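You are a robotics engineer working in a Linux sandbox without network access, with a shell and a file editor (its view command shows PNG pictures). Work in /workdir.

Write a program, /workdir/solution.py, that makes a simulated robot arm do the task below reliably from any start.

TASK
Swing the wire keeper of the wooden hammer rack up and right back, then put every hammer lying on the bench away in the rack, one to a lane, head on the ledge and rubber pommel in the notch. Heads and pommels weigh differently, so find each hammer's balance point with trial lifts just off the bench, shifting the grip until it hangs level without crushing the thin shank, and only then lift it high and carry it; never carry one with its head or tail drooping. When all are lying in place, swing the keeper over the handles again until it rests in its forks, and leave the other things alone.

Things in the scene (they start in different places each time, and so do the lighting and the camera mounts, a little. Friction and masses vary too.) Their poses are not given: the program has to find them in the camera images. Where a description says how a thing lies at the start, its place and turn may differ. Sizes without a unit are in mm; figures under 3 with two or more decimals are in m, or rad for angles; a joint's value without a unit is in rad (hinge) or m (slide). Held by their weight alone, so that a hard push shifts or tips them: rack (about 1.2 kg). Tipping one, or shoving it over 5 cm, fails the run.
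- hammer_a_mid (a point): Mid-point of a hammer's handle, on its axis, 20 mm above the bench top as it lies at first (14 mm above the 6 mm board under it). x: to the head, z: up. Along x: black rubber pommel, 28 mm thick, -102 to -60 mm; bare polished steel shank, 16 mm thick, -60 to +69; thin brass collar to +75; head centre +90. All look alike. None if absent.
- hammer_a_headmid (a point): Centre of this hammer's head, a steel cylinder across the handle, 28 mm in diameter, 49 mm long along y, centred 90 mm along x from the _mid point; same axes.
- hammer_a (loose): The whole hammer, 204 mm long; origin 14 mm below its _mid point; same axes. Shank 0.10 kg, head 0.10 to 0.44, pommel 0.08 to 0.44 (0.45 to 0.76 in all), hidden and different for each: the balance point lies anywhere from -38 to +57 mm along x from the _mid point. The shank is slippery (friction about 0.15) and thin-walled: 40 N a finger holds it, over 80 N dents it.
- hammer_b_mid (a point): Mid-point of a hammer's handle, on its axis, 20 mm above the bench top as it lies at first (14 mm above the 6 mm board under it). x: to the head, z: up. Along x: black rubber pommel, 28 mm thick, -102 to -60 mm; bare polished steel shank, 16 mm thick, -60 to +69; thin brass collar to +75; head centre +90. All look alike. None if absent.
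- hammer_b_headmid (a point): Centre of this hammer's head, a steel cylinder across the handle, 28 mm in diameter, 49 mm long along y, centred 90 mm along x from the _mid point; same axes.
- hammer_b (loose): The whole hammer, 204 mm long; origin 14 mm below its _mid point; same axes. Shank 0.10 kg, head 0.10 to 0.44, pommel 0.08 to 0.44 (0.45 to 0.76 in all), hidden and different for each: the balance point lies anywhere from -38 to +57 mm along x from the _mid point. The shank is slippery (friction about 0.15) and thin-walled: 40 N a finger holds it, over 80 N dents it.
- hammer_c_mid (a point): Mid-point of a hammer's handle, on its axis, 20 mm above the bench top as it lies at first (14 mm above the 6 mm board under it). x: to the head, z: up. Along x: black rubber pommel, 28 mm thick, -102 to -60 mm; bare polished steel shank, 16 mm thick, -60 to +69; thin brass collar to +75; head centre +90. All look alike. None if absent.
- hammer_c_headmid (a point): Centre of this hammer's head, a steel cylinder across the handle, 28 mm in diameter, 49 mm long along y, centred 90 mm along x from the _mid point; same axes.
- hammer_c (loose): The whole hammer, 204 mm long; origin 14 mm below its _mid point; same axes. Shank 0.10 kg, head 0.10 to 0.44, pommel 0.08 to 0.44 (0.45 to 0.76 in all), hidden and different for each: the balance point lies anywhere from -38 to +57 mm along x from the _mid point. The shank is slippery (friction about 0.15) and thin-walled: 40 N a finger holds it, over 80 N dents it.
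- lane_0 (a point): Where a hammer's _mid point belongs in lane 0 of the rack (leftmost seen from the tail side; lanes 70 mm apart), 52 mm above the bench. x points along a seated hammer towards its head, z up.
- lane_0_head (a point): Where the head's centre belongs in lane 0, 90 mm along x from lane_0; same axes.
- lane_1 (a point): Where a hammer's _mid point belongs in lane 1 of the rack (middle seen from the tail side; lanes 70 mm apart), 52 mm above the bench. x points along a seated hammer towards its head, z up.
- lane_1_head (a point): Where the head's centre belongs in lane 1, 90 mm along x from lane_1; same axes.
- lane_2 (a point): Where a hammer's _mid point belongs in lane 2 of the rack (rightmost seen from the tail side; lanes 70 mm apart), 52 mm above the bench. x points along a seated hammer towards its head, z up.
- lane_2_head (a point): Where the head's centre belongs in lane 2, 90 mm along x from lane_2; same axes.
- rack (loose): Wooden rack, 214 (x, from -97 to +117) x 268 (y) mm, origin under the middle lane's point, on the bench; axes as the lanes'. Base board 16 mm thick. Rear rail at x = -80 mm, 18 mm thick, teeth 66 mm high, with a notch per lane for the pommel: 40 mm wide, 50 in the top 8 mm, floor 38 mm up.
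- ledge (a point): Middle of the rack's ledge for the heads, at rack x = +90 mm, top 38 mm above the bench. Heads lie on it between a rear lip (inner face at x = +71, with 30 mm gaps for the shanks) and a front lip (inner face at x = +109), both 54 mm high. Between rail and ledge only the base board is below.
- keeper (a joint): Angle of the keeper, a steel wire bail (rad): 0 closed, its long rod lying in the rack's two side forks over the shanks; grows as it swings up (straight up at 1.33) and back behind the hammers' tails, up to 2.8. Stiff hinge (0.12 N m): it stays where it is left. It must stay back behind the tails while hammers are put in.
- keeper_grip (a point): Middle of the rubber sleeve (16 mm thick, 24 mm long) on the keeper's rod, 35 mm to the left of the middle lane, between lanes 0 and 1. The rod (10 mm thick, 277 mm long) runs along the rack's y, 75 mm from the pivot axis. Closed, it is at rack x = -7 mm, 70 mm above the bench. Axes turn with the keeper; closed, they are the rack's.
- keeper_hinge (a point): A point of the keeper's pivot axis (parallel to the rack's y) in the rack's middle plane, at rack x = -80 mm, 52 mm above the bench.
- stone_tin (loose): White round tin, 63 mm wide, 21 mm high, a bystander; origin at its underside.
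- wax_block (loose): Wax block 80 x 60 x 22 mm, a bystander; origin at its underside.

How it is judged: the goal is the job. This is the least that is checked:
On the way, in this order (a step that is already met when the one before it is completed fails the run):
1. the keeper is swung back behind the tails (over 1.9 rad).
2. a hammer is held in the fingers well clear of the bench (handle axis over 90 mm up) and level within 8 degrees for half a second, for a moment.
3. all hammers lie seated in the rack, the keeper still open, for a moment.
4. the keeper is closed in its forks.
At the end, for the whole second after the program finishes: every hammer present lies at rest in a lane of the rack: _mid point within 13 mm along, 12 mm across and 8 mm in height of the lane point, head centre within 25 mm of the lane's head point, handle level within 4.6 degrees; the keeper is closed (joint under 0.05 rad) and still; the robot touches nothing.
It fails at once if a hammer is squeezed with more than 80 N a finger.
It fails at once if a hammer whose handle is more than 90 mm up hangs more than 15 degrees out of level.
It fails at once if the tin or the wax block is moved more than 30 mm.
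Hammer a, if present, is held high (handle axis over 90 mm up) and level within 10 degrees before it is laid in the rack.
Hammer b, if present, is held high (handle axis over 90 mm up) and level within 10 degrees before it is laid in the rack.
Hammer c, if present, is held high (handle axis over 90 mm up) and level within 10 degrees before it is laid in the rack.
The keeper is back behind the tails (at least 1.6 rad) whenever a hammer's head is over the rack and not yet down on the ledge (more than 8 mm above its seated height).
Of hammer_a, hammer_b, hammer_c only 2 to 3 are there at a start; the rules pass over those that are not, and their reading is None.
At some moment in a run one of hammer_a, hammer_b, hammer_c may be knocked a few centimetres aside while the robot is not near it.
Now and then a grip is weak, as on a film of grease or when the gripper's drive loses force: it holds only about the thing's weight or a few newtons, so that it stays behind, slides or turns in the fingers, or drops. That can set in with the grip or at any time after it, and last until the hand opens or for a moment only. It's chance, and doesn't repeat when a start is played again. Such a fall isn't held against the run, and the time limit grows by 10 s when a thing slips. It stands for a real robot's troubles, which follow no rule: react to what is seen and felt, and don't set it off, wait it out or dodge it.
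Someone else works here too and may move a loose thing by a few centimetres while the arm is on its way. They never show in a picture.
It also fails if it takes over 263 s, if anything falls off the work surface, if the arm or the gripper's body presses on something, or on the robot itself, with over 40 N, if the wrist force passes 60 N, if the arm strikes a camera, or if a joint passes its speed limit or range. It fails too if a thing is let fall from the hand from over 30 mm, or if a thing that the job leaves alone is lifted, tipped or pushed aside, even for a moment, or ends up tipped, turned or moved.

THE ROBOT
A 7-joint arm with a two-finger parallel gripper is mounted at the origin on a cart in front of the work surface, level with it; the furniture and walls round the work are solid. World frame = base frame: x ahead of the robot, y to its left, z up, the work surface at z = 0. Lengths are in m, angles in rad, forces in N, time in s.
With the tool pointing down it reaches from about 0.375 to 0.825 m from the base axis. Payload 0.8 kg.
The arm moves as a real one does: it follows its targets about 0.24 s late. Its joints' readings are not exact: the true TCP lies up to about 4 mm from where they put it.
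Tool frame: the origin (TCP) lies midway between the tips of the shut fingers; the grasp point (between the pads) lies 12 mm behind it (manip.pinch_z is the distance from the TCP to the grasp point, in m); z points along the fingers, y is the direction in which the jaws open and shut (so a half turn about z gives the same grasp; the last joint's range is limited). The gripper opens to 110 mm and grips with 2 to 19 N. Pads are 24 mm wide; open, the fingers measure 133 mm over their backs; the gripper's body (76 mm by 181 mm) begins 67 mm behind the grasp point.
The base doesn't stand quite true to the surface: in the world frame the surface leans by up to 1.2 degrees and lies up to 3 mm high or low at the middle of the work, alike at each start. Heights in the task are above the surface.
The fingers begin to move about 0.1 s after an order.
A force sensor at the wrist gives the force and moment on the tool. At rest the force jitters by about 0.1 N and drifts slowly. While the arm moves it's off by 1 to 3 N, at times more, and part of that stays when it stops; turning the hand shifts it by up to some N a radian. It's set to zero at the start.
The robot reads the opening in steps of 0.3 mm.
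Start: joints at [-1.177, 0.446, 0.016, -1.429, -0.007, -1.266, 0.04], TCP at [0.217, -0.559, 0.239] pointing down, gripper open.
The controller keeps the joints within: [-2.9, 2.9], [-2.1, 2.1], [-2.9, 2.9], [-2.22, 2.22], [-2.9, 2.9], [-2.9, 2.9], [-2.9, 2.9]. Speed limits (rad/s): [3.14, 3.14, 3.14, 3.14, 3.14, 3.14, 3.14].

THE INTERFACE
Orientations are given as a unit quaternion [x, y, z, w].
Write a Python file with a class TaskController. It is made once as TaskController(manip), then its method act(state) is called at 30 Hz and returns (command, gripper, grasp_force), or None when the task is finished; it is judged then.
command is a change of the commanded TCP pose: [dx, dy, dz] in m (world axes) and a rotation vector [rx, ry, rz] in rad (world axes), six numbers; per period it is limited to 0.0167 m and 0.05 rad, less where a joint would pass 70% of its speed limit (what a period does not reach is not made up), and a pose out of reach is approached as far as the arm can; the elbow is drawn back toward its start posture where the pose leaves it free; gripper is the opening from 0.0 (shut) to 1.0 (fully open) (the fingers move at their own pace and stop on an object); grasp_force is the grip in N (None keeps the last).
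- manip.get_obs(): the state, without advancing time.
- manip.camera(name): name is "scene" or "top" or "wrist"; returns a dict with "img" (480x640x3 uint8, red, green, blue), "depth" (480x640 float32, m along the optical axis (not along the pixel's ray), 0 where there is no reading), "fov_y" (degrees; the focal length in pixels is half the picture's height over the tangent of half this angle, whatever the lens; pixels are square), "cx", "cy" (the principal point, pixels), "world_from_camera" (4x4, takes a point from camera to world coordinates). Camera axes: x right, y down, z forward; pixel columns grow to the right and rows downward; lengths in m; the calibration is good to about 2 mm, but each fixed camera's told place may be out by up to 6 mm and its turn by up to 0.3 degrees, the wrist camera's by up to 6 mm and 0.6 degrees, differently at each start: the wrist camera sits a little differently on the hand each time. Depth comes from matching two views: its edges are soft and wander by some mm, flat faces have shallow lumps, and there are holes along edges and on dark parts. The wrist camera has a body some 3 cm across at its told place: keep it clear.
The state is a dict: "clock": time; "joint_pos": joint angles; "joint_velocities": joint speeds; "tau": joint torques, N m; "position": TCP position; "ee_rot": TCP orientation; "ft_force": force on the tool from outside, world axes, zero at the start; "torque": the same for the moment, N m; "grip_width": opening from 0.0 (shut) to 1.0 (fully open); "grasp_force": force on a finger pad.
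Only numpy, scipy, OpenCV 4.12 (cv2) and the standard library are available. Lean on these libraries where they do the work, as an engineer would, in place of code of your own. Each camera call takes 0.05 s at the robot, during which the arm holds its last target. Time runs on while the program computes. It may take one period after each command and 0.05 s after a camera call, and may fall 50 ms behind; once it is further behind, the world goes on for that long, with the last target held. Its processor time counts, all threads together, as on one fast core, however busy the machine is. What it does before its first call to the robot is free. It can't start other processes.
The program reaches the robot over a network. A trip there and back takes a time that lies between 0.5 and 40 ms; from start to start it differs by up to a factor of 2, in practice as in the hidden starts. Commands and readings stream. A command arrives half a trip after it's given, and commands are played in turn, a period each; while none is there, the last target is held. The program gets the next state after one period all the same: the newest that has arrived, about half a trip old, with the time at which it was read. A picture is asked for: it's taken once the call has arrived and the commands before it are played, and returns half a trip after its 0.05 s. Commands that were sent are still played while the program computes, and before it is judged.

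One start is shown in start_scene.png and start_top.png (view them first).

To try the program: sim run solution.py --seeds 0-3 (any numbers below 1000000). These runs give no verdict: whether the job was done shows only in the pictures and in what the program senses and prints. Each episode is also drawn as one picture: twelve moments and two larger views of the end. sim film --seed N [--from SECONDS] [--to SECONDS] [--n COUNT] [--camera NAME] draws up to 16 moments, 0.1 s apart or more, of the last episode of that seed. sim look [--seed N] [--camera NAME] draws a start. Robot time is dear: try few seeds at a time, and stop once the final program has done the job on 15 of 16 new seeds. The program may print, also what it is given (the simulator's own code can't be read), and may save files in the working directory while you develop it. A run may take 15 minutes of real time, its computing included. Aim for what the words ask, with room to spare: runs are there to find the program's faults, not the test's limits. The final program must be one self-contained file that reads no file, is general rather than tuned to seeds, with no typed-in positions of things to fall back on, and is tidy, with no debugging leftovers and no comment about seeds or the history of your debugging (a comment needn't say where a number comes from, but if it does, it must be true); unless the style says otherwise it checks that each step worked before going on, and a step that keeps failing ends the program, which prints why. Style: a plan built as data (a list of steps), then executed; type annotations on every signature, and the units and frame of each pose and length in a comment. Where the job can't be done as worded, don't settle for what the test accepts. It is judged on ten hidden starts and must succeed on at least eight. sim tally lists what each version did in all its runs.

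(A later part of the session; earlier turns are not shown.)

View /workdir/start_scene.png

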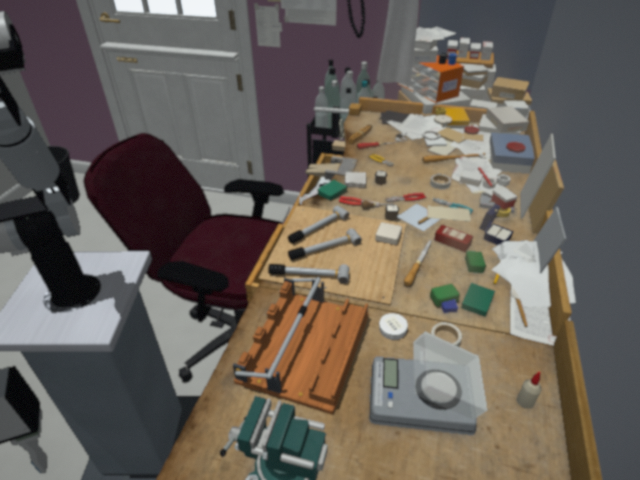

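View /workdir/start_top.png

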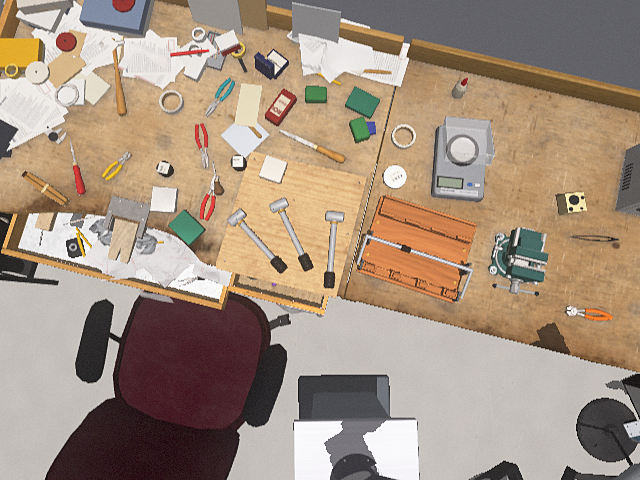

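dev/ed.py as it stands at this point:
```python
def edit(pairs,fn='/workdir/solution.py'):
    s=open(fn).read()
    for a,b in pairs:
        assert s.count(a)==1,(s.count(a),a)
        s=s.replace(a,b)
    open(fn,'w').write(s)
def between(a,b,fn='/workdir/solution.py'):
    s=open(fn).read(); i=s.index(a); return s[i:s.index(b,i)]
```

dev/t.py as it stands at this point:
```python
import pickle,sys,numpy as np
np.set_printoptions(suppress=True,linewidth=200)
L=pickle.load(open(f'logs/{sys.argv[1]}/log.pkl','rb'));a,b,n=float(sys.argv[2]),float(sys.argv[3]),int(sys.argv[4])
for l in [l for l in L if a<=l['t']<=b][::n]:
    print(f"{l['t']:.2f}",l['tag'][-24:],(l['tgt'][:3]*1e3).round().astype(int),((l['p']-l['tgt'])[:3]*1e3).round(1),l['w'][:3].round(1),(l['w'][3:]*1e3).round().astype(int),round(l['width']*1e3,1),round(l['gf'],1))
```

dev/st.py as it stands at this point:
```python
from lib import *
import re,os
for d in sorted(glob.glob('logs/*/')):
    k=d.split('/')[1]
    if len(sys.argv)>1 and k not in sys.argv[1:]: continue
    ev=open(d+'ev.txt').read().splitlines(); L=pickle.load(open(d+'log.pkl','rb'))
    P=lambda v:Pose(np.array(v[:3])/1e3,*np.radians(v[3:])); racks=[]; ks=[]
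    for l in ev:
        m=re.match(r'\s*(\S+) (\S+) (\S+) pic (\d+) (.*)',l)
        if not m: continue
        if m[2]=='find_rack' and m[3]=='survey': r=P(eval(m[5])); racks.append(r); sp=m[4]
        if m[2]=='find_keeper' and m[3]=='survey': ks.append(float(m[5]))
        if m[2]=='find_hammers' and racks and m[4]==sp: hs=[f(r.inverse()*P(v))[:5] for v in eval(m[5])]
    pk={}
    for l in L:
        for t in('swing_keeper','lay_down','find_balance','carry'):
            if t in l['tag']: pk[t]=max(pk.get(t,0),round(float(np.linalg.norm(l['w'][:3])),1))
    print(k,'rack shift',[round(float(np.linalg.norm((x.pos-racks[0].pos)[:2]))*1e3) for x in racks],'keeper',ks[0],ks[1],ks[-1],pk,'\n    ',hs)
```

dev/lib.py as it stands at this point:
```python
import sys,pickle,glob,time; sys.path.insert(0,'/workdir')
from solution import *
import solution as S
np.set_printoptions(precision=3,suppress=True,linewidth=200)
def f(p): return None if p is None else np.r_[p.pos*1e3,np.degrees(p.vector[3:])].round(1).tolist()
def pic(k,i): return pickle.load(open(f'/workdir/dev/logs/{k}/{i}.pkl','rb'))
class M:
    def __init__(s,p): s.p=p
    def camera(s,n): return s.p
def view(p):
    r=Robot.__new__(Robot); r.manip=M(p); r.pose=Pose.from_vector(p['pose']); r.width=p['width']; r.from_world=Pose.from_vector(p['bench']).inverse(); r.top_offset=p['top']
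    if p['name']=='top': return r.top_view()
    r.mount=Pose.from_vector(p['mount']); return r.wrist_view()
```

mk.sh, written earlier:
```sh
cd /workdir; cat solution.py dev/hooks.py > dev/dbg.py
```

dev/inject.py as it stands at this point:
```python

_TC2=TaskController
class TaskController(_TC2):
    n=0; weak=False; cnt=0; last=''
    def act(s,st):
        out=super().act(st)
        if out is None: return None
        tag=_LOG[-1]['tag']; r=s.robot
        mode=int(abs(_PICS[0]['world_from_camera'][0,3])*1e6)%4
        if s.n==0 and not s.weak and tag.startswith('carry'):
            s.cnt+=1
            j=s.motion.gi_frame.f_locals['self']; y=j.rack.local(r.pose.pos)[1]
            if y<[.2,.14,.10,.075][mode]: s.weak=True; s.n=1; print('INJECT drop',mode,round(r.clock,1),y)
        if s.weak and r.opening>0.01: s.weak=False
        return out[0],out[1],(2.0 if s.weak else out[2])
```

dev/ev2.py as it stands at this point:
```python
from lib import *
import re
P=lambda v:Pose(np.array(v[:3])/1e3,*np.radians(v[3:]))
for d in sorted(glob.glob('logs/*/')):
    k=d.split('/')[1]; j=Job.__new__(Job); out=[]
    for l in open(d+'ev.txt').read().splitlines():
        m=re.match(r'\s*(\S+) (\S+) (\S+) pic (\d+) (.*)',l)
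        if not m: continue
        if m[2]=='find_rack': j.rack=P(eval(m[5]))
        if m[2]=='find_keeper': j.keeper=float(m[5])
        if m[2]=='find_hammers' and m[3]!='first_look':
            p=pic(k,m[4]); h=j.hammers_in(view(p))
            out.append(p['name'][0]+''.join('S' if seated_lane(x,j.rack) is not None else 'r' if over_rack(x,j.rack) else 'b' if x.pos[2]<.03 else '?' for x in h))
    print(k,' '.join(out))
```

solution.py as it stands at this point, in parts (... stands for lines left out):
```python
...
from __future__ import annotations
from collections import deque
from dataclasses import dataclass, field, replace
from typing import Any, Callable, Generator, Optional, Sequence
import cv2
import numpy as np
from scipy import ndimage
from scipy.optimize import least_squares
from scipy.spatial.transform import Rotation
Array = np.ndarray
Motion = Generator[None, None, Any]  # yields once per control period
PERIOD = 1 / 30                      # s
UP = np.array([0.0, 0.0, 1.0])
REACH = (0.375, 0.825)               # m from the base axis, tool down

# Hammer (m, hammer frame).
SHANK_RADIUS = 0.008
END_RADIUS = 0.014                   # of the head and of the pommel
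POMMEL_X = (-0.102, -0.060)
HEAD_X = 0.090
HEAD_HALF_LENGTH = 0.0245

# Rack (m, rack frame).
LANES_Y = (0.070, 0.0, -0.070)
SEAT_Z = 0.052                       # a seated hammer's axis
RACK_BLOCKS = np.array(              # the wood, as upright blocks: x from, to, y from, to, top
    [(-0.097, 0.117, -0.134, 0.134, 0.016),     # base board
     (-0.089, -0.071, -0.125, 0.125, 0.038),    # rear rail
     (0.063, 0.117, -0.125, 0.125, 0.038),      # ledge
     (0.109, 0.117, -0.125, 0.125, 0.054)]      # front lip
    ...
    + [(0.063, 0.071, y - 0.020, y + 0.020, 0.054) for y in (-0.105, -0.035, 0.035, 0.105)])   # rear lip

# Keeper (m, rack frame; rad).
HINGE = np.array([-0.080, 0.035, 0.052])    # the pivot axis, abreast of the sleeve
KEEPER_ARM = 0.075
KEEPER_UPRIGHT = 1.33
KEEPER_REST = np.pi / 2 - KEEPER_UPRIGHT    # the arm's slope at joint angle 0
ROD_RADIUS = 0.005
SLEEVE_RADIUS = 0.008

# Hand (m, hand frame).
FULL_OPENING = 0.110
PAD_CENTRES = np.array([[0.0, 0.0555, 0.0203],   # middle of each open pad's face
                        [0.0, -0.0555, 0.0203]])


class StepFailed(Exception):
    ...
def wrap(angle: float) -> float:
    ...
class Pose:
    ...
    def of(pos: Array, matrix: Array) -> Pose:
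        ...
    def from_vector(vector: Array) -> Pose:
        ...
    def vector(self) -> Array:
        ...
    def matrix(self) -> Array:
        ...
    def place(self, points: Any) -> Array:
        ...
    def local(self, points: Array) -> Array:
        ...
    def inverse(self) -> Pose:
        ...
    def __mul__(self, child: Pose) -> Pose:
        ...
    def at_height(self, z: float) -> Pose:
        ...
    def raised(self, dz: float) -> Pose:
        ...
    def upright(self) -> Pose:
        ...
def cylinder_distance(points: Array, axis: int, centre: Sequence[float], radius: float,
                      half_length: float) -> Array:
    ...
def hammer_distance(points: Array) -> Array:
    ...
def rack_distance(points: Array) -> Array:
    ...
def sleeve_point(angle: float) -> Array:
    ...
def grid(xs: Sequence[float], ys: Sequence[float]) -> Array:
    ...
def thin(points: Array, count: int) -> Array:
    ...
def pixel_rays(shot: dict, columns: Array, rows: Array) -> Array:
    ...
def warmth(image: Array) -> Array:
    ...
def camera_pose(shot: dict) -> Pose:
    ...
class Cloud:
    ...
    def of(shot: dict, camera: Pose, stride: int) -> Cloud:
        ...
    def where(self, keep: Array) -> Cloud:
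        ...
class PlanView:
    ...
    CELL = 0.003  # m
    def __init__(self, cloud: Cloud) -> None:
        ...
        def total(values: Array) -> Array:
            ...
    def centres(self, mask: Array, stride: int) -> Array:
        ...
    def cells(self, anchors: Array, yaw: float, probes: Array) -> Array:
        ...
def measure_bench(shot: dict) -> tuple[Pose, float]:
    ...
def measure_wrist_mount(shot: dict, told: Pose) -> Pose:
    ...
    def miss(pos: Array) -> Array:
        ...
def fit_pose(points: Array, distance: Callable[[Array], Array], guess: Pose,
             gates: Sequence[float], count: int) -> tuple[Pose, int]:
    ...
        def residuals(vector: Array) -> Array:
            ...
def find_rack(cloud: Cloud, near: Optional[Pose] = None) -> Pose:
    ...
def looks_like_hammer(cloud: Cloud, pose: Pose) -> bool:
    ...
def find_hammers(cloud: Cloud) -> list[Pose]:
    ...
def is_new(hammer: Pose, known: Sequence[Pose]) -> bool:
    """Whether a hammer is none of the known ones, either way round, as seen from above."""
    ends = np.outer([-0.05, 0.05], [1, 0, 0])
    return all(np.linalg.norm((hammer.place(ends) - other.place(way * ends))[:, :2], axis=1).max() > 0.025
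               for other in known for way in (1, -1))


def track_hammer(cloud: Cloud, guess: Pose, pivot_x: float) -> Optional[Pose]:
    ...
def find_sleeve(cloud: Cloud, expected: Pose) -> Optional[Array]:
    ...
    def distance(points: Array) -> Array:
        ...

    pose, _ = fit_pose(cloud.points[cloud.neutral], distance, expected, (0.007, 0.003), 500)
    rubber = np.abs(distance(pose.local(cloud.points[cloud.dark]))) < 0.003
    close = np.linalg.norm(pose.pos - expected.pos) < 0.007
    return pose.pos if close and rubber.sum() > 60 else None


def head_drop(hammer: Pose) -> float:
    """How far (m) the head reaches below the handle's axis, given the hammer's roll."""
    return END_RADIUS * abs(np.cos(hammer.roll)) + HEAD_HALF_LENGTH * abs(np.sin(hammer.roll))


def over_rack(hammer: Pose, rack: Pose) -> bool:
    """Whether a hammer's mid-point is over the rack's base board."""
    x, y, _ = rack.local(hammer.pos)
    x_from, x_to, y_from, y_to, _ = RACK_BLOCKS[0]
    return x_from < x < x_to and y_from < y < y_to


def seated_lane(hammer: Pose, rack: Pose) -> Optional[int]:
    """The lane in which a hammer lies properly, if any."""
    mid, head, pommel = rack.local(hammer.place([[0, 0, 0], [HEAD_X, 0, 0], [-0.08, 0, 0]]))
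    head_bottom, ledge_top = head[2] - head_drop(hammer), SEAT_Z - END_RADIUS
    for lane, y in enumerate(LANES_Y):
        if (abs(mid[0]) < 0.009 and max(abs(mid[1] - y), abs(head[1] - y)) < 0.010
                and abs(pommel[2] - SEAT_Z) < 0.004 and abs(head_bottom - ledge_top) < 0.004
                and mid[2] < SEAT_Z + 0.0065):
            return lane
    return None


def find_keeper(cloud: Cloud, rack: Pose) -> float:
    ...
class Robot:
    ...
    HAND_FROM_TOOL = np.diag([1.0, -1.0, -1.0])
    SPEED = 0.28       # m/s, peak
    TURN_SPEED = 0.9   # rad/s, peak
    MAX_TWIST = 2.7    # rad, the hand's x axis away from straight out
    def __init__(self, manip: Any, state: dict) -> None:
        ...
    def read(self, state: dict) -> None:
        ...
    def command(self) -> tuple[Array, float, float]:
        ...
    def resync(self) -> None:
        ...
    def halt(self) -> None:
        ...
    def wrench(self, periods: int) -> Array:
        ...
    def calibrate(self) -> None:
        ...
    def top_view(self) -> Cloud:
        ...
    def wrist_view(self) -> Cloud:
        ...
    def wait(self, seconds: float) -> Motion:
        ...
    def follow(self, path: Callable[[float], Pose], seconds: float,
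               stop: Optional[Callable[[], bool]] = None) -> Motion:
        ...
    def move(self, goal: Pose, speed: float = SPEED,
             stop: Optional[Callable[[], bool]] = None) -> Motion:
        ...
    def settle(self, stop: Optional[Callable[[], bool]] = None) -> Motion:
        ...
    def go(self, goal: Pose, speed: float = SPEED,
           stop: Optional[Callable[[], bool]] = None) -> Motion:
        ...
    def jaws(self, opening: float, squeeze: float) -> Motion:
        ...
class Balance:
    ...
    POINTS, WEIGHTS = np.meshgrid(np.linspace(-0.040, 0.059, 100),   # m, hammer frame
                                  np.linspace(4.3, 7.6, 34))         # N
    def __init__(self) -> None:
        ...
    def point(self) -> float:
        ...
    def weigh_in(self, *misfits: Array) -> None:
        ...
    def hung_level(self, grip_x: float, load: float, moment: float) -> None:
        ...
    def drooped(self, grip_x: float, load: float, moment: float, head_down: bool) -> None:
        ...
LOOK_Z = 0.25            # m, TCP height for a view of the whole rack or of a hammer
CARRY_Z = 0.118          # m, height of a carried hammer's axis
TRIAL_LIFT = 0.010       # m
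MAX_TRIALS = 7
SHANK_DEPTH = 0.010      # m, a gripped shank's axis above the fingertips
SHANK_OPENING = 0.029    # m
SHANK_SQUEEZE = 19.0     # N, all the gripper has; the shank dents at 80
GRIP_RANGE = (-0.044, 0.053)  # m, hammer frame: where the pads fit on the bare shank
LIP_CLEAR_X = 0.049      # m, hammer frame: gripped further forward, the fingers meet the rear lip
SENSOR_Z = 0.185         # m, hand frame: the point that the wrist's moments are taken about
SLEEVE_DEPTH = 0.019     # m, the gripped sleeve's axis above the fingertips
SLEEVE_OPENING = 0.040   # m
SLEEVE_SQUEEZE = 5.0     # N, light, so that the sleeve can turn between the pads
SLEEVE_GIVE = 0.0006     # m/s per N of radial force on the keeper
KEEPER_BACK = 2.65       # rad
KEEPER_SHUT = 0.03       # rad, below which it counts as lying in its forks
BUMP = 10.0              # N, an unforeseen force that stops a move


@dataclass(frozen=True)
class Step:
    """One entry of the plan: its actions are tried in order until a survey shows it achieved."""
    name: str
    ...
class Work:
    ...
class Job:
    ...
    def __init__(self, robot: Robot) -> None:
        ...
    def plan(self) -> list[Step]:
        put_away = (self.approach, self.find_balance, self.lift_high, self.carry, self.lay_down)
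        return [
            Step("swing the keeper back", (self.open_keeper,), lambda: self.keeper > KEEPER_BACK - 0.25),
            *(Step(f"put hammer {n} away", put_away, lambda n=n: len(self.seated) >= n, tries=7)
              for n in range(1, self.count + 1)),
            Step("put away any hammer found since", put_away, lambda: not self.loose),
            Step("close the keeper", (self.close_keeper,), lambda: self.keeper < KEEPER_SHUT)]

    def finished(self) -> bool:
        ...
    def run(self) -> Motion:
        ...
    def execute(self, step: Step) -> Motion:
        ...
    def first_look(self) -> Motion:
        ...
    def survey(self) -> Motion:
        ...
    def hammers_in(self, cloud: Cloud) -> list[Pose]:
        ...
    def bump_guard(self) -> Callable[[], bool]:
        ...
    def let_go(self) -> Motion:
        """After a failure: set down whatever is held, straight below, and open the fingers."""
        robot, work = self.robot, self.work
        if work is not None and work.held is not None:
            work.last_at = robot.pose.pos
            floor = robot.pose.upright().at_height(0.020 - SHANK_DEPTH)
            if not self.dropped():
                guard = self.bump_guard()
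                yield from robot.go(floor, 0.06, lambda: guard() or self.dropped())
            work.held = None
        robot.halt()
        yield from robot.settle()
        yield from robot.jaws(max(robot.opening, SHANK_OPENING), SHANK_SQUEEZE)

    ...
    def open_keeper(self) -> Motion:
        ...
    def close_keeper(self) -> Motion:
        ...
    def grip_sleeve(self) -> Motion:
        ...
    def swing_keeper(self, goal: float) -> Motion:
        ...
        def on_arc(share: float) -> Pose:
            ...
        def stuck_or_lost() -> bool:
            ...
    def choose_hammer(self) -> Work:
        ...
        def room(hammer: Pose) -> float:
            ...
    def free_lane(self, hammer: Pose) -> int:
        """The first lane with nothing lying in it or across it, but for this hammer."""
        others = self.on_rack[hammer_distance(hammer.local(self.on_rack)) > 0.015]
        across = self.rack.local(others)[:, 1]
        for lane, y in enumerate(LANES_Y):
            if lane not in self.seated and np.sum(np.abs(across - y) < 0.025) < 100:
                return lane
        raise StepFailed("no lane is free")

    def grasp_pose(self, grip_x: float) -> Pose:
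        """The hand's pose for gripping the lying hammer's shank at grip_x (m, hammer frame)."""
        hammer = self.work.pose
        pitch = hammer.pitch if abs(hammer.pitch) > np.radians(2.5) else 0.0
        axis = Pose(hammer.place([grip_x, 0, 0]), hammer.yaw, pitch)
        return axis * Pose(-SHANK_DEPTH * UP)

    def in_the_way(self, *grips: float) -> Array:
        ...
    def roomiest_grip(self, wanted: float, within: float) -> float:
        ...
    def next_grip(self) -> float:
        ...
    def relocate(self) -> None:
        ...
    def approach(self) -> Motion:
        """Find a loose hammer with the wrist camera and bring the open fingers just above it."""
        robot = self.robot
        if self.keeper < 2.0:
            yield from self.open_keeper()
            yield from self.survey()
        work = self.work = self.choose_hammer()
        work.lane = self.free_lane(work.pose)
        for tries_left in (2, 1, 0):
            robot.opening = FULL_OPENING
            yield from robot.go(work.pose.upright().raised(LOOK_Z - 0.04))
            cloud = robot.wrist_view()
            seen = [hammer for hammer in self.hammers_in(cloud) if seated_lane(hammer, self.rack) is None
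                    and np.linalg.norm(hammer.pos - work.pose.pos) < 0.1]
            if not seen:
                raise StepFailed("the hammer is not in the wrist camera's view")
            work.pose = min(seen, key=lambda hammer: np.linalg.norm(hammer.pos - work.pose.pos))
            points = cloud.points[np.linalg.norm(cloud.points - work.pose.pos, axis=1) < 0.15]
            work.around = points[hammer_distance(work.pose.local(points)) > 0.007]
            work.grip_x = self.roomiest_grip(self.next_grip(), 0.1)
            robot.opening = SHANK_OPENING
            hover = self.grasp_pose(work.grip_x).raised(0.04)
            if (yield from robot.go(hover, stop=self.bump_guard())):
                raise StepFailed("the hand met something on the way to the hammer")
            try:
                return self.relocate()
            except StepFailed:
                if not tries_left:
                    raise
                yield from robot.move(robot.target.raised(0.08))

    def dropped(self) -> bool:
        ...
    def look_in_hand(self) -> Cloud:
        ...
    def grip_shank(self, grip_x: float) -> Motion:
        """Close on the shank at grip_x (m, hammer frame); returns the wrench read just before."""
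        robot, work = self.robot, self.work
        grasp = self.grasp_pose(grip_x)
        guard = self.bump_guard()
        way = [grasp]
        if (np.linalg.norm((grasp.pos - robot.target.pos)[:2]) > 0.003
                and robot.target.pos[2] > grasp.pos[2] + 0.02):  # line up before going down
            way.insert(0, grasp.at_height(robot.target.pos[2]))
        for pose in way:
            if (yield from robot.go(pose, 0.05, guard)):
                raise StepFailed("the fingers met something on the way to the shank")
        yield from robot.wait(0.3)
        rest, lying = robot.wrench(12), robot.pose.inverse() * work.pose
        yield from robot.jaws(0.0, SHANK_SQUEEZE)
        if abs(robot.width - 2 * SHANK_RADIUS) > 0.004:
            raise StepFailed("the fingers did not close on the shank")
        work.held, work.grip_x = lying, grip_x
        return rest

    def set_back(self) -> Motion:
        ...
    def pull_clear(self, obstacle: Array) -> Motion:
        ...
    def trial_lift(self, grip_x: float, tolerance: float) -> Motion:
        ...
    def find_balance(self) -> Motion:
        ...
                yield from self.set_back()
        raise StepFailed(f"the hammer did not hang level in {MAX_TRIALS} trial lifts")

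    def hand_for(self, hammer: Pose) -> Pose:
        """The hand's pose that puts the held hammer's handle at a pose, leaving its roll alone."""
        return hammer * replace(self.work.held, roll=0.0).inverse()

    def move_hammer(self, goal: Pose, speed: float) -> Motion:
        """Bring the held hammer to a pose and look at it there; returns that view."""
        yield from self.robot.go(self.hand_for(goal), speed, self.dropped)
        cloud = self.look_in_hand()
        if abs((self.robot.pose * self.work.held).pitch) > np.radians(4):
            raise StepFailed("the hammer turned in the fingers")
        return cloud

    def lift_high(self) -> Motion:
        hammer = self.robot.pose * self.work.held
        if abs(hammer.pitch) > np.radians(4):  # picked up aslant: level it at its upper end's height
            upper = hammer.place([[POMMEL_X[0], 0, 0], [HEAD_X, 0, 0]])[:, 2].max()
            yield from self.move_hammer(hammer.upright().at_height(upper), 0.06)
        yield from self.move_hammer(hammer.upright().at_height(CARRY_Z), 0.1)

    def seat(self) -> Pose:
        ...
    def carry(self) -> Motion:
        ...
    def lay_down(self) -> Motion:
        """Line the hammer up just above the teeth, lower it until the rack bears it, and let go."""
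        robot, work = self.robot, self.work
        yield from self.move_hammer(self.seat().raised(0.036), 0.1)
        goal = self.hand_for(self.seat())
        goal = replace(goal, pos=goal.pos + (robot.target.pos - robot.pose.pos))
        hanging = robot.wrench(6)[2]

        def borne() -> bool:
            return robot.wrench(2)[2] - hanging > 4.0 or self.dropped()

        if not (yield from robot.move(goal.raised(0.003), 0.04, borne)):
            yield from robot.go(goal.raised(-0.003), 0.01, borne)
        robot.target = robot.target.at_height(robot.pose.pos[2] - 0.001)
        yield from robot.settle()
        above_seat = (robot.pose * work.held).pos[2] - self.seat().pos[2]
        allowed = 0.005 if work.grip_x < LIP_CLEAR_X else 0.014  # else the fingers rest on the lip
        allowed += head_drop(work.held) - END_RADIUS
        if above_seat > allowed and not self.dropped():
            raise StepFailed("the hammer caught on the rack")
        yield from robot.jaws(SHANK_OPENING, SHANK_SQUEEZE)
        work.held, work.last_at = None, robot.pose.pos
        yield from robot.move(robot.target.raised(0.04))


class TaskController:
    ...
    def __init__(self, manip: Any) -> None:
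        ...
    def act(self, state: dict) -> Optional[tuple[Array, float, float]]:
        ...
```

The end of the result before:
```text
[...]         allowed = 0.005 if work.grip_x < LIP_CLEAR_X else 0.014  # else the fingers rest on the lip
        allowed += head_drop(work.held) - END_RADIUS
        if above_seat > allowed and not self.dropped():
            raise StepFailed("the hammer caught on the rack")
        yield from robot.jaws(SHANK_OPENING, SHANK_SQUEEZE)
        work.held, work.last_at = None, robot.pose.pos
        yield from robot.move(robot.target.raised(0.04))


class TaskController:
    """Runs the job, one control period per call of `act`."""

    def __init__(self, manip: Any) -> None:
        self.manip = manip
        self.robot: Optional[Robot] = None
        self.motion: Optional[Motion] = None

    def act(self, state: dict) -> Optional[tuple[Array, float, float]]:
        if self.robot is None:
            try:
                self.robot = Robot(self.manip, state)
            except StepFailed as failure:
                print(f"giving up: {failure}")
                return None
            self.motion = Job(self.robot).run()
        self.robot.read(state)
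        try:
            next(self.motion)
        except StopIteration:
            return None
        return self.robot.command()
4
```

```bash
cd /workdir/dev; python3 - <<'E'
from ed import *
edit([
(between("    head_bottom, ledge_top","            return lane\n    return None"),'''    for lane, y in enumerate(LANES_Y):
        if (abs(mid[0]) < 0.009 and max(abs(mid[1] - y), abs(head[1] - y)) < 0.010
                and max(abs(head[2] - SEAT_Z), abs(pommel[2] - SEAT_Z)) < 0.0045):
'''),
(between("def head_drop(","def over_rack"),'''def head_lean(hammer: Pose) -> float:
    """The head's tilt (rad) about the handle; one standing on end counts as leaning to the left."""
    return (hammer.roll + np.radians(105)) % np.pi - np.radians(105)


def roll_towards(lean: float, limit: float) -> float:
    """The hand's roll (rad) that follows a head's lean (rad) up to a limit; none for a slight lean."""
    return float(np.clip(lean, -limit, limit)) if abs(lean) > np.radians(12) else 0.0


'''),
("""        axis = Pose(hammer.place([grip_x, 0, 0]), hammer.yaw, pitch)
""","""        roll = roll_towards(head_lean(hammer), GRASP_ROLL)
        axis = Pose(hammer.place([grip_x, 0, 0]), hammer.yaw, pitch, roll)
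"""),
("SENSOR_Z = 0.185 ","GRASP_ROLL = 0.30        # rad, most that the hand leans to take a hammer whose head is tilted\nRELEASE_ROLL = 0.44      # rad, and the other way to lay it down: together they topple a head on end\nSENSOR_Z = 0.185 "),
(between('''        """The hand's pose that puts the held''',"    def move_hammer"),'''        """The hand's pose that puts the held hammer at a pose (its roll given as the head's lean)."""
        held = self.work.held
        return hammer * replace(held, roll=head_lean(held)).inverse()

'''),
(between("        hammer = self.robot.pose * self.work.held\n        if abs(hammer.pitch)","    def carry"),'''        """Raise the balanced hammer straight up to carrying height, level."""
        hammer = self.robot.pose * self.work.held
        level = Pose(hammer.pos, hammer.yaw, 0.0, head_lean(self.work.held) + self.robot.pose.roll)
        if abs(hammer.pitch) > np.radians(4):  # picked up aslant: level it at its upper end's height
            upper = hammer.place([[POMMEL_X[0], 0, 0], [HEAD_X, 0, 0]])[:, 2].max()
            yield from self.move_hammer(level.at_height(upper), 0.06)
        yield from self.move_hammer(level.at_height(CARRY_Z), 0.1)

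    def seat(self) -> Pose:
        """Where to let go of the held hammer: in its lane, its head touching the ledge."""
        work = self.work
        back = np.clip(work.grip_x - (LIP_CLEAR_X - 0.002), 0.0, 0.002)  # room for the fingers
        lean = head_lean(work.held) - roll_towards(head_lean(work.held), RELEASE_ROLL)
        rise = END_RADIUS * (np.cos(lean) - 1) + HEAD_HALF_LENGTH * abs(np.sin(lean))
        return self.rack * Pose(np.array([-back, LANES_Y[work.lane], SEAT_Z + rise]), roll=lean)

'''),
("        allowed += head_drop(work.held) - END_RADIUS\n",""),
("        goal = self.hand_for(self.seat())\n        goal = replace(goal, pos=goal.pos + (robot.target.pos - robot.pose.pos))\n","        goal = self.hand_for(self.seat())\n        goal = replace(goal, pos=goal.pos + robot.target.pos - robot.pose.pos)  # the arm's offset\n"),
("""    return all(np.linalg.norm((hammer.place(ends) - other.place(way * ends))[:, :2], axis=1).max() > 0.025
               for other in known for way in (1, -1))""","""    gaps = [hammer.place(ends) - other.place(way * ends) for other in known for way in (1, -1)]
    return all(np.hypot(gap[:, 0], gap[:, 1]).max() > 0.025 for gap in gaps)"""),
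("""            seen = [hammer for hammer in self.hammers_in(cloud) if seated_lane(hammer, self.rack) is None
""","""            seen = [hammer for hammer in self.hammers_in(cloud)
                    if seated_lane(hammer, self.rack) is None
"""),
])
E
sed -i 's/\[.2,.14,.10,.075\]\[mode\]/(.14 if int(abs(_PICS[0]["world_from_camera"][0,3])*1e6) in (469049,469050) else .10)/' inject.py; sh mk.sh; cat dbg.py inject.py > inj.py; cd ..; time sim run dev/inj.py --seeds 6,7,12,13
```

```text
seed 6: ran (128.61 s, 6.41 s of it while the program computed)
  peaks (forces smoothed over 0.04 s; joint_speed as a share of its limit): {'wrist_N': 9.14, 'joint_speed': 0.27}; upsets: ['hammer_b knocked at 19.1 s']
  printed:
    26 s, swing the keeper back: ok
       trial at +9 mm: droop +1.9 deg, load 7.0 N, moment +0.044 N m
       trial at +20 mm: droop -0.0 deg, load 6.5 N, moment +0.011 N m
    INJECT drop 1 46.3 0.13970217688807504
    51 s, put hammer 1 away: the hammer slipped out of the fingers
       trial at +24 mm: droop -0.1 deg, load 6.5 N, moment -0.019 N m
    71 s, put hammer 1 away: ok
       trial at +9 mm: droop -5.2 deg, load 5.8 N, moment -0.085 N m
       trial at -15 mm: droop -0.5 deg, load 6.6 N, moment -0.032 N m
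       trial at -20 mm: droop -0.4 deg, load 6.8 N, moment -0.012 N m
    104 s, put hammer 2 away: ok
    126 s, close the keeper: ok
    done: 2 hammers in the rack, keeper closed
    log 469050
    wall 235 cam 67 pics 42
seed 7: ran (130.82 s, 6.26 s of it while the program computed)
  peaks (forces smoothed over 0.04 s; joint_speed as a share of its limit): {'wrist_N': 9.2, 'joint_speed': 0.28}; upsets: ['hammer_a knocked at 29.2 s']
  printed:
    26 s, swing the keeper back: ok
       trial at +8 mm: droop -4.9 deg, load 4.9 N, moment -0.122 N m
       trial at -23 mm: droop -5.5 deg, load 5.8 N, moment -0.059 N m
       trial at -24 mm: droop -0.2 deg, load 5.8 N, moment -0.011 N m
    INJECT drop 2 50.5 0.09792220306561814
    55 s, put hammer 1 away: the hammer slipped out of the fingers
       trial at -27 mm: droop -0.2 deg, load 5.8 N, moment +0.014 N m
    75 s, put hammer 1 away: ok
       trial at +9 mm: droop +6.9 deg, load 4.1 N, moment +0.063 N m
       trial at +41 mm: droop +0.3 deg, load 6.0 N, moment +0.046 N m
       trial at +49 mm: droop +0.0 deg, load 6.3 N, moment +0.005 N m
    107 s, put hammer 2 away: ok
    128 s, close the keeper: ok
    done: 2 hammers in the rack, keeper closed
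    log 485678
    wall 297 cam 80 pics 43
seed 12: ran (118.4 s, 5.65 s of it while the program computed)
  peaks (forces smoothed over 0.04 s; joint_speed as a share of its limit): {'wrist_N': 14.75, 'joint_speed': 0.27}; upsets: ['hammer_a knocked at 14.6 s']
  printed:
    25 s, swing the keeper back: ok
       trial at +10 mm: the hammer stayed behind
       trial at +10 mm: droop +6.4 deg, load 7.1 N, moment +0.081 N m
       trial at +23 mm: droop +0.1 deg, load 7.0 N, moment +0.029 N m
       trial at +27 mm: droop -0.2 deg, load 7.0 N, moment +0.003 N m
    INJECT drop 3 55.2 0.09811858915231807
    59 s, put hammer 1 away: ok
       trial at +9 mm: droop +6.9 deg, load 4.9 N, moment +0.088 N m
       trial at +37 mm: droop +0.3 deg, load 6.6 N, moment +0.069 N m
       trial at +47 mm: droop -0.1 deg, load 6.9 N, moment -0.002 N m
    94 s, put hammer 2 away: ok
    116 s, close the keeper: ok
    done: 2 hammers in the rack, keeper closed
    log 465879
    wall 224 cam 63 pics 36
seed 13: ran (163.47 s, 6.72 s of it while the program computed)
  peaks (forces smoothed over 0.04 s; joint_speed as a share of its limit): {'wrist_N': 32.8, 'joint_speed': 0.26}; upsets: ['hammer_a was moved 32 mm at 9.0 s', 'hammer_a knocked at 52.5 s']
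  printed:
    26 s, swing the keeper back: ok
       trial at +10 mm: droop +6.8 deg, load 3.9 N, moment +0.033 N m
       trial at +40 mm: droop +0.4 deg, load 5.5 N, moment +0.064 N m
       trial at +49 mm: droop +0.0 deg, load 5.5 N, moment +0.013 N m
    54 s, put hammer 1 away: the hammer turned in the fingers
       trial at +49 mm: the hammer stayed behind
       trial at +49 mm: droop -0.3 deg, load 5.8 N, moment +0.012 N m
    INJECT drop 3 71.2 0.09704414138333023
    75 s, put hammer 1 away: ok
       trial at +9 mm: droop +6.9 deg, load 5.7 N, moment +0.077 N m
       trial at +30 mm: droop -0.1 deg, load 6.1 N, moment +0.005 N m
    105 s, put hammer 2 away: ok
       trial at +9 mm: droop -5.1 deg, load 5.4 N, moment -0.089 N m
       trial at -19 mm: droop -0.6 deg, load 6.7 N, moment -0.051 N m
       trial at -26 mm: droop -0.0 deg, load 6.5 N, moment -0.002 N m
    140 s, put hammer 3 away: ok
    161 s, close the keeper: ok
    done: 3 hammers in the rack, keeper closed
    log 484823
    wall 350 cam 101 pics 50
seed 6 drawn, picture: /workdir/pics/film_53_6.png
seed 7 drawn, picture: /workdir/pics/film_53_7.png
seed 12 drawn, picture: /workdir/pics/film_53_12.png
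seed 13 drawn, picture: /workdir/pics/film_53_13.png
4 run

real	6m53.560s
user	0m0.055s
sys	0m0.018s
```

```bash
cd /workdir/dev; sed -n '/INJECT/,$p' logs/485678/ev.txt | cut -c1-200 | head -16; echo; sed -n '/trial at +49/,$p' logs/484823/ev.txt | cut -c1-200 | head -8; python3 t.py 484823 44.5 51 6; python3 st.py 469050 485678 465879 484823; python3 -c "
import pickle,numpy as np
L=pickle.load(open('logs/484823/log.pkl','rb'));l=max(L,key=lambda l:np.linalg.norm(l['w'][:3]));print(l['t'],l['tag'],l['w'])"
```

```text
  50.5 PRINT INJECT drop 2 50.5 0.09792220306561814
  54.8 find_rack survey pic 17 [540.9, -186.2, 2.0, -11.0, 0.0, 0.0]
  54.8 find_keeper survey pic 17 2.669
  54.8 find_hammers hammers_in pic 17 [[553.3, -125.6, 58.6, -13.8, -2.6, -93.0]]
  54.8 find_hammers hammers_in pic 18 [[557.5, 46.9, 14.4, 2.3, -1.6, -10.0], [559.7, -128.5, 51.9, -13.6, -2.0, 89.4]]
  54.8 PRINT 55 s, put hammer 1 away: the hammer slipped out of the fingers
  57.4 find_hammers hammers_in pic 19 [[556.4, 49.6, 21.2, 1.6, 0.8, 0.0], [552.5, -125.5, 58.7, -13.9, -2.5, 96.3]]
  59.5 track_hammer relocate pic 20 ([553.4, -126.4, 58.9, -14.2, -2.7, 95.3], 'hand', [26.7, 11.6, -28.0, -1.1, -2.4, 112.5])
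  63.7 track_hammer look_in_hand pic 21 ([554.1, -127.0, 69.2, -13.8, -2.8, 95.3], 'hand', [26.6, 0.2, 9.4, 0.3, -0.1, 112.5])
  63.7 PRINT    trial at -27 mm: droop -0.2 deg, load 5.8 N, moment +0.014 N m
  65.3 track_hammer look_in_hand pic 22 ([553.9, -127.2, 118.6, -14.0, -0.0, 95.3], 'hand', [26.5, 0.2, 9.4, 0.2, -0.0, 112.5])
  67.3 track_hammer look_in_hand pic 23 ([554.4, -117.8, 118.9, -11.0, -0.3, 137.7], 'hand', [26.6, 0.1, 9.4, 0.2, -0.2, 112.5])
  67.3 find_rack carry pic 23 [542.6, -187.0, 2.6, -10.8, 0.0, 0.0]
  68.4 track_hammer look_in_hand pic 24 ([557.2, -119.0, 105.4, -10.8, -0.2, 137.7], 'hand', [26.7, 0.2, 9.4, 0.3, -0.1, 112.5])
  74.5 find_rack survey pic 25 [540.9, -186.1, 1.9, -10.9, 0.0, 0.0]
  74.5 find_keeper survey pic 25 2.667

  45.6 PRINT    trial at +49 mm: droop +0.0 deg, load 5.5 N, moment +0.013 N m
  47.6 track_hammer look_in_hand pic 16 ([611.5, 40.4, 88.6, 4.8, -32.1, 0.9], 'hand', [-39.9, 0.1, -20.3, -0.4, -31.6, 0.9])
  54.3 find_rack survey pic 17 [576.8, -150.4, 1.8, -27.3, 0.0, 0.0]
  54.3 find_keeper survey pic 17 2.695
  54.3 find_hammers hammers_in pic 17 []
  54.3 find_hammers hammers_in pic 18 [[615.8, 85.9, 14.5, 6.2, 0.9, -5.8], [611.2, 258.4, 15.0, 31.6, 1.1, -3.2], [623.1, 176.6, 15.5, 16.4, 0.8, -1.3]]
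  54.3 PRINT 54 s, put hammer 1 away: the hammer turned in the fingers
  57.2 find_hammers hammers_in pic 19 [[615.2, 176.1, 19.8, 15.5, 0.3, -0.4], [610.6, 84.7, 20.4, 5.7, 0.2, -0.7]]
44.52 rial_lift/go/move/follow [651  44  21] [-2.3 -0.4 -8.5] [ 0.1 -0.4 -5.9] [16 62 18] 15.6 19.0
44.73 nce/trial_lift/go/settle [651  44  21] [-1.5 -0.6 -3.1] [ 0.3 -0.3 -5.4] [  6 -14  21] 15.6 19.0
44.92 nce/trial_lift/go/settle [651  44  21] [-0.3 -0.7 -0.1] [ 0.3 -0.2 -5.6] [23  5 -9] 15.6 19.0
45.12 nce/trial_lift/go/settle [651  44  21] [-0.1 -0.6  0.5] [ 0.3 -0.4 -5.7] [14 -1 -1] 15.6 19.0
45.33 _balance/trial_lift/wait [651  44  21] [-0.  -0.2  0.6] [ 0.3 -0.1 -5.7] [ 31 -15  14] 15.6 19.0
45.52 _balance/trial_lift/wait [651  44  21] [ 0.  -0.1  0.7] [ 0.3 -0.3 -5.7] [18  6  8] 15.6 19.0
45.81 ve_hammer/go/move/follow [651  44  26] [ 0.1 -0.1 -3.8] [ 0.6 -0.5 -5.8] [25 -8 17] 15.6 19.0
46.01 ve_hammer/go/move/follow [651  44  38] [ -0.2  -0.2 -14. ] [ 0.2 -0.6 -5.9] [18  8 14] 15.6 19.0
46.21 ve_hammer/go/move/follow [651  44  57] [ -0.1  -0.3 -22.7] [ 0.4 -0.3 -5.8] [18 -6 -2] 15.6 19.0
46.41 ve_hammer/go/move/follow [651  44  77] [  0.   -0.7 -27. ] [ 0.2  0.3 -6.3] [ 75 -41 -44] 15.6 19.0
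46.61 ve_hammer/go/move/follow [651  44  94] [ -0.   -0.2 -25.8] [ 0.1  0.5 -7.1] [125  -2 -41] 15.6 19.0
46.81 ve_hammer/go/move/follow [651  44 106] [  0.2  -0.1 -18.8] [ 0.3  0.3 -6.3] [154  -6 -47] 15.6 19.0
47.01 gh/move_hammer/go/settle [651  44 109] [ 0.3 -0.4 -8. ] [ 0.1  0.  -6. ] [127   8 -44] 15.4 19.0
47.21 gh/move_hammer/go/settle [651  44 109] [ 0.2 -0.5 -1.3] [-0.1 -0.1 -6. ] [100  14 -28] 15.4 19.0
47.41 gh/move_hammer/go/settle [651  44 109] [-0.  -0.4  0.1] [ 0.3  0.1 -6.2] [103   7 -23] 15.4 19.0
47.70 let_go/go/move/follow [651  44 109] [ 0.  -0.4  0.8] [ 0.3 -0.1 -6. ] [ 87  -7 -25] 15.4 19.0
47.90 let_go/go/move/follow [651  44 106] [ 0.  -0.3  3.2] [ 0.2 -0.2 -6.1] [81 13 -7] 15.4 19.0
48.10 let_go/go/move/follow [651  44 101] [ 0.6 -0.2  8.3] [ 0.3 -0.1 -5.6] [ 71  24 -11] 15.4 19.0
48.30 let_go/go/move/follow [651  44  94] [ 2.7 -0.  15.1] [ 0.4 -0.  -5.4] [21 37  5] 15.4 19.0
48.50 let_go/go/move/follow [651  44  84] [ 2.4  0.1 16.3] [-0.1 -0.4 -5.3] [17 49 14] 15.4 19.0
48.70 let_go/go/move/follow [651  44  73] [ 1.1 -0.1 16.7] [ 1.2 -0.1 -4.5] [45  9 -8] 15.4 19.0
48.90 let_go/go/move/follow [651  44  61] [ 0.6 -0.1 17.8] [ 0.6  0.2 -4.6] [ 7 25 15] 15.4 19.0
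49.10 let_go/go/move/follow [651  44  50] [ 0.2  0.  17.9] [ 0.5 -0.2 -4.4] [ 9  7 14] 15.4 19.0
49.30 let_go/go/move/follow [651  44  38] [ 0.1  0.1 17.3] [ 0.7 -0.4 -4.7] [16 26 10] 15.4 19.0
49.50 let_go/go/move/follow [651  44  28] [ 0.1  0.2 15.9] [ 0.9 -0.1 -5. ] [22 31  2] 15.4 19.0
49.70 let_go/go/move/follow [651  44  20] [ 0.1  0.3 13.6] [ 0.5 -0.  -5.1] [-2 32 -5] 15.4 19.0
49.90 let_go/go/move/follow [651  44  14] [ 0.2 -0.7 10.8] [-0.7  0.1  2.8] [57 72 -6] 12.5 17.3
50.10 let_go/settle [652  43  25] [ 2.8 -0.1  1.9] [-4.2  2.3 24.3] [421 845  76] 1.1 14.2
50.30 let_go/jaws [652  43  25] [3.1 0.  2.4] [ 0.5  2.7 13.5] [572 -82  54] 0.6 7.9
50.50 let_go/jaws [652  43  25] [ 2.1 -0.3  2. ] [ 0.  -0.3 -0.1] [34 28 18] 5.4 0.1
50.70 let_go/jaws [652  43  25] [ 1.5 -0.4  2. ] [ 0.3 -0.5 -0.1] [-10   7   3] 27.6 0.0
50.90 survey/move/follow [652  43  27] [ 0.6 -0.5 -0.4] [ 0.4 -0.  -0.1] [17 -1 10] 29.0 0.0
465879 rack shift [0, 1, 1, 1, 1] keeper 0.269 2.696 -0.001 {'swing_keeper': 9.9, 'find_balance': 21.6, 'carry': 7.7, 'lay_down': 7.3} 
     [[-4.6, 73.5, 53.0, 1.8, -0.5], [-0.1, 0.9, 51.7, -0.3, 0.3]]
469050 rack shift [0, 0, 0, 1, 1, 1] keeper 0.099 2.692 0.001 {'swing_keeper': 9.2, 'find_balance': 9.2, 'carry': 7.4, 'lay_down': 8.6} 
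     [[-0.7, 71.6, 52.4, 0.3, 0.4], [-0.2, 1.1, 52.0, 0.2, 0.5]]
484823 rack shift [0, 0, 1, 1, 1, 0, 1] keeper 0.372 2.694 -0.002 {'swing_keeper': 10.2, 'find_balance': 16.7, 'carry': 7.5, 'lay_down': 10.5} 
     [[-3.8, 69.3, 51.4, 1.1, 0.0], [0.2, -1.2, 51.9, -0.1, 0.0], [1.0, -69.5, 52.2, -0.2, 0.1]]
485678 rack shift [0, 0, 0, 0, 1, 1] keeper 0.335 2.667 -0.0 {'swing_keeper': 9.5, 'find_balance': 7.1, 'carry': 6.9, 'lay_down': 7.1} 
     [[-2.4, 64.3, 54.3, -0.2, -1.1], [-2.7, 0.4, 51.8, 0.2, 0.7]]
50.0333 let_go/settle [-6.74748354e+00  1.36213307e+00  3.40690712e+01  3.04018400e-01
  1.62313051e+00 -2.20011497e-03]
```

```bash
cd /workdir/dev; grep 'pic 25' logs/485678/ev.txt | cut -c1-200; tail -6 logs/485678/ev.txt | cut -c1-200; python3 - <<'E'
from lib import *
cv2.imwrite('o.png',np.vstack([np.hstack([pic(k,i)['img'][...,::-1] for i in r]) for k,r in ((484823,(9,16)),(485678,(24,41)))]))
E
```

View /workdir/dev/o.png

```text
  74.5 find_rack survey pic 25 [540.9, -186.1, 1.9, -10.9, 0.0, 0.0]
  74.5 find_keeper survey pic 25 2.667
  74.5 find_hammers hammers_in pic 25 [[551.0, -123.5, 56.4, -10.9, -1.1, -17.2]]
 128.4 find_rack survey pic 41 [541.5, -187.1, 2.4, -11.0, 0.0, 0.0]
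 128.4 find_keeper survey pic 41 -0.0
 128.4 find_hammers hammers_in pic 41 [[551.4, -123.5, 56.7, -11.2, -1.1, -16.6], [538.9, -186.2, 54.2, -10.8, 0.7, -0.8]]
 128.4 find_hammers hammers_in pic 42 [[556.1, -125.7, 51.5, -11.4, -2.3, -4.4], [541.3, -189.7, 47.2, -11.8, -0.2, 7.3]]
 128.4 PRINT 128 s, close the keeper: ok
 128.4 PRINT done: 2 hammers in the rack, keeper closed
```

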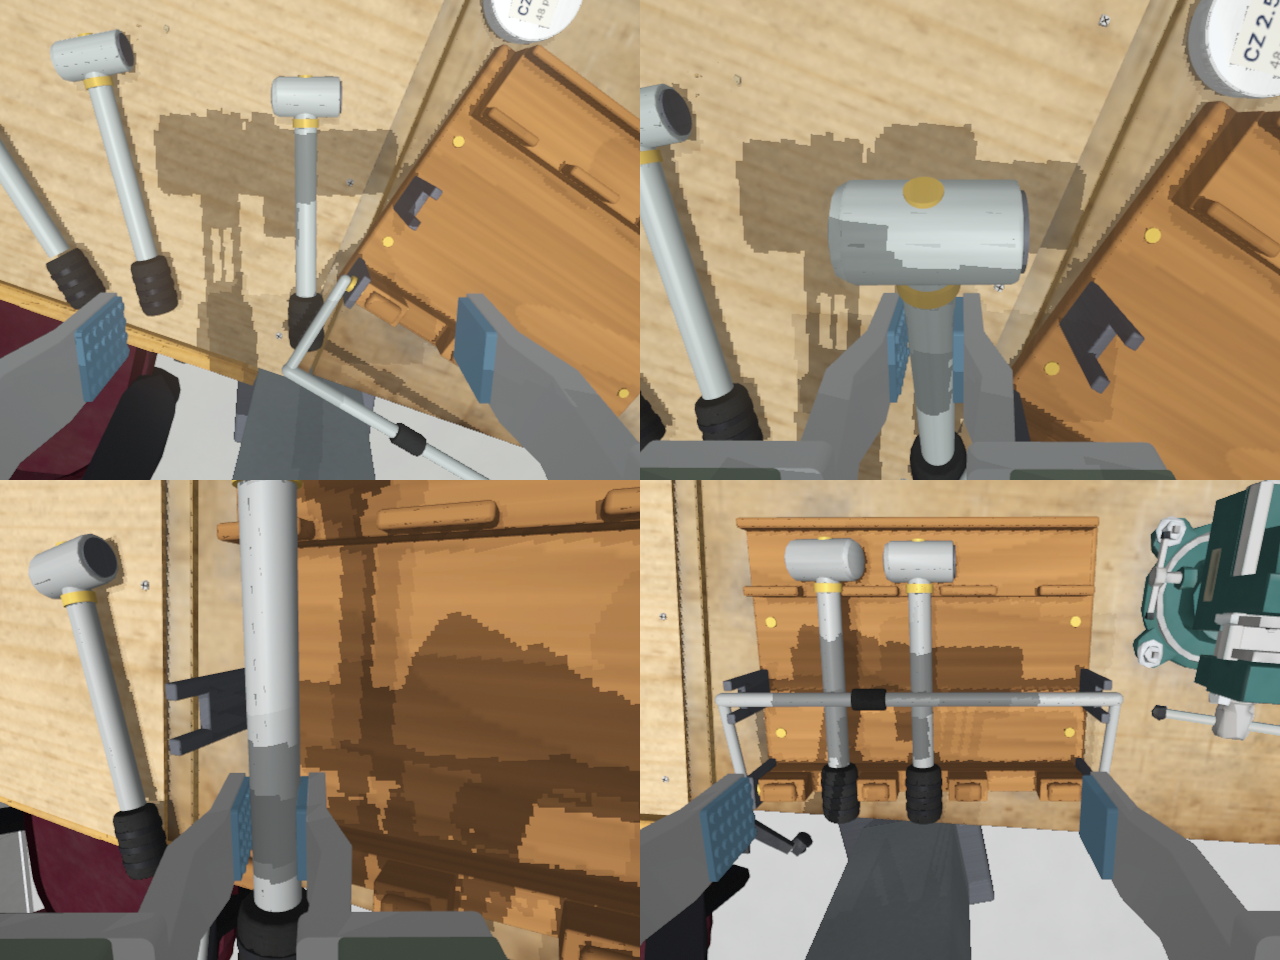

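```bash
cd /workdir/dev; python3 - <<'E'
from ed import *
edit([
("abs(pommel[2] - SEAT_Z)) < 0.0045","abs(pommel[2] - SEAT_Z)) < 0.0032"),
("ROD_RADIUS = 0.005\n","ROD_RADIUS = 0.005\nROD_HALF_LENGTH = 0.139\n"),
("def grid(",'''def keeper_wire(angle: float) -> Array:
    """Points (m, rack frame) along the keeper's rod and its two side arms at a joint angle (rad)."""
    tip, left = sleeve_point(angle) * [1, 0, 1], np.array([0.0, ROD_HALF_LENGTH, 0.0])
    arm = np.linspace(HINGE * [1, 0, 1], tip, 12)
    return np.r_[arm + left, np.linspace(tip + left, tip - left, 40), arm - left]


def grid('''),
("    def lift_high(",'''    def slide_out(self) -> Motion:
        """If the open keeper overhangs the hammer, first take it out from under, still low."""
        hammer = self.robot.pose * self.work.held
        wire = self.rack.place(keeper_wire(self.keeper))
        wire[:, 2] = hammer.pos[2]
        around = thin(self.work.around[self.work.around[:, 2] > hammer.pos[2] - END_RADIUS], 3000)

        def gap(points: Array, shift: Array) -> float:
            return hammer_distance(hammer.local(points - shift)).min(initial=1.0)

        if over_rack(hammer, self.rack) or gap(wire, np.zeros(3)) > KEEPER_GAP:
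            return
        turns = np.radians(np.arange(0, 360, 15))
        ways = np.c_[np.cos(turns), np.sin(turns), np.zeros_like(turns)]
        shifts = [length * way for length in np.arange(0.01, 0.085, 0.01) for way in ways]
        for shift in shifts:
            if (gap(wire, shift) > KEEPER_GAP
                    and all(gap(around, share * shift) > 0.003 for share in (0.3, 0.6, 1.0))):
                print("   the keeper overhangs the hammer: sliding it out")
                guard = self.bump_guard()
                goal = replace(self.robot.target, pos=self.robot.target.pos + shift)
                if (yield from self.robot.go(goal, 0.04, guard)):
                    raise StepFailed("the hammer met something on its way out from under the keeper")
                return
        raise StepFailed("the hammer is hemmed in under the keeper")

    def lift_high('''),
("        put_away = (self.approach, self.find_balance, self.lift_high, self.carry, self.lay_down)","        put_away = (self.approach, self.find_balance, self.slide_out, self.lift_high, self.carry,\n                    self.lay_down)"),
("BUMP = 10.0 ","KEEPER_GAP = 0.015       # m, from the keeper's wire to a hammer that rises past it\nBUMP = 10.0 "),
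("""            if not self.dropped():
                guard = self.bump_guard()
                yield from robot.go(floor, 0.06, lambda: guard() or self.dropped())
""","""            guard = self.bump_guard()
            for goal, speed in ((floor.raised(0.03), 0.06), (floor, 0.02)):
                if robot.target.pos[2] > goal.pos[2] and (
                        yield from robot.go(goal, speed, lambda: guard() or self.dropped())):
                    break
"""),
("            floor = robot.pose.upright().at_height(0.020 - SHANK_DEPTH)\n","            floor = robot.pose.upright().at_height(LYING_Z - SHANK_DEPTH)\n"),
("HEAD_HALF_LENGTH = 0.0245\n","HEAD_HALF_LENGTH = 0.0245\nLYING_Z = 0.020                      # bench frame: its axis as it lies on the board\n"),
])
E
python3 - <<'E'
from lib import *
import re
P=lambda v:Pose(np.array(v[:3])/1e3,*np.radians(v[3:]))
class R:
    def go(s,g,*a): print('      shift',((g.pos-s.target.pos)*1e3).round()); return False; yield
    def wrench(s,n): return np.zeros(6)
for d in sorted(glob.glob('logs/*/')):
    k=d.split('/')[1]; ev=open(d+'ev.txt').read().splitlines(); j=Job.__new__(Job); j.robot=R(); out=[]
    for a,b in zip(ev,ev[1:]):
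        m=re.match(r'\s*(\S+) (\S+) (\S+) pic (\d+) (.*)',a)
        if not m: continue
        if m[2]=='find_rack': j.rack=P(eval(m[5]))
        if m[2]=='find_keeper': j.keeper=float(m[5])
        if 'find_hammers' in a and 'relocate' in b and 'None' not in b:
            c=view(pic(k,m[4])); h=P(eval(b.split(' pic ')[1].split(' ',1)[1])[0]); h=min(find_hammers(c),key=lambda x:np.linalg.norm(x.pos-h.pos))
            j.work=Work(h); Q=c.points[np.linalg.norm(c.points-h.pos,axis=1)<.15]; j.work.around=Q[hammer_distance(h.local(Q))>.007]
            j.robot.pose=j.robot.target=h.raised(.01); j.work.held=Pose(np.zeros(3))
            w=j.rack.place(keeper_wire(j.keeper)); w[:,2]=h.pos[2]; out.append(round(hammer_distance(h.local(w)).min()*1e3))
            try: list(j.slide_out())
            except StepFailed as e: print(k,m[4],e)
    print(k,out)
E
```

```text
458836 [192, 92]
   the keeper overhangs the hammer: sliding it out
      shift [7. 7. 0.]
460053 [246, 7, 104]
461261 [208, 154, 86]
461899 [197, 48]
465879 [209, 120]
469050 [176, 28, 117]
470945 [172, 74, 74]
   the keeper overhangs the hammer: sliding it out
      shift [14. 14.  0.]
473909 [191, -1, 20, 92]
484391 [90, 196, 160]
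   the keeper overhangs the hammer: sliding it out
      shift [25. 43.  0.]
484823 [-13, 18, 150, 92]
485678 [147, 50, 58]
486145 [175, 91]
486548 [161, 113]
```

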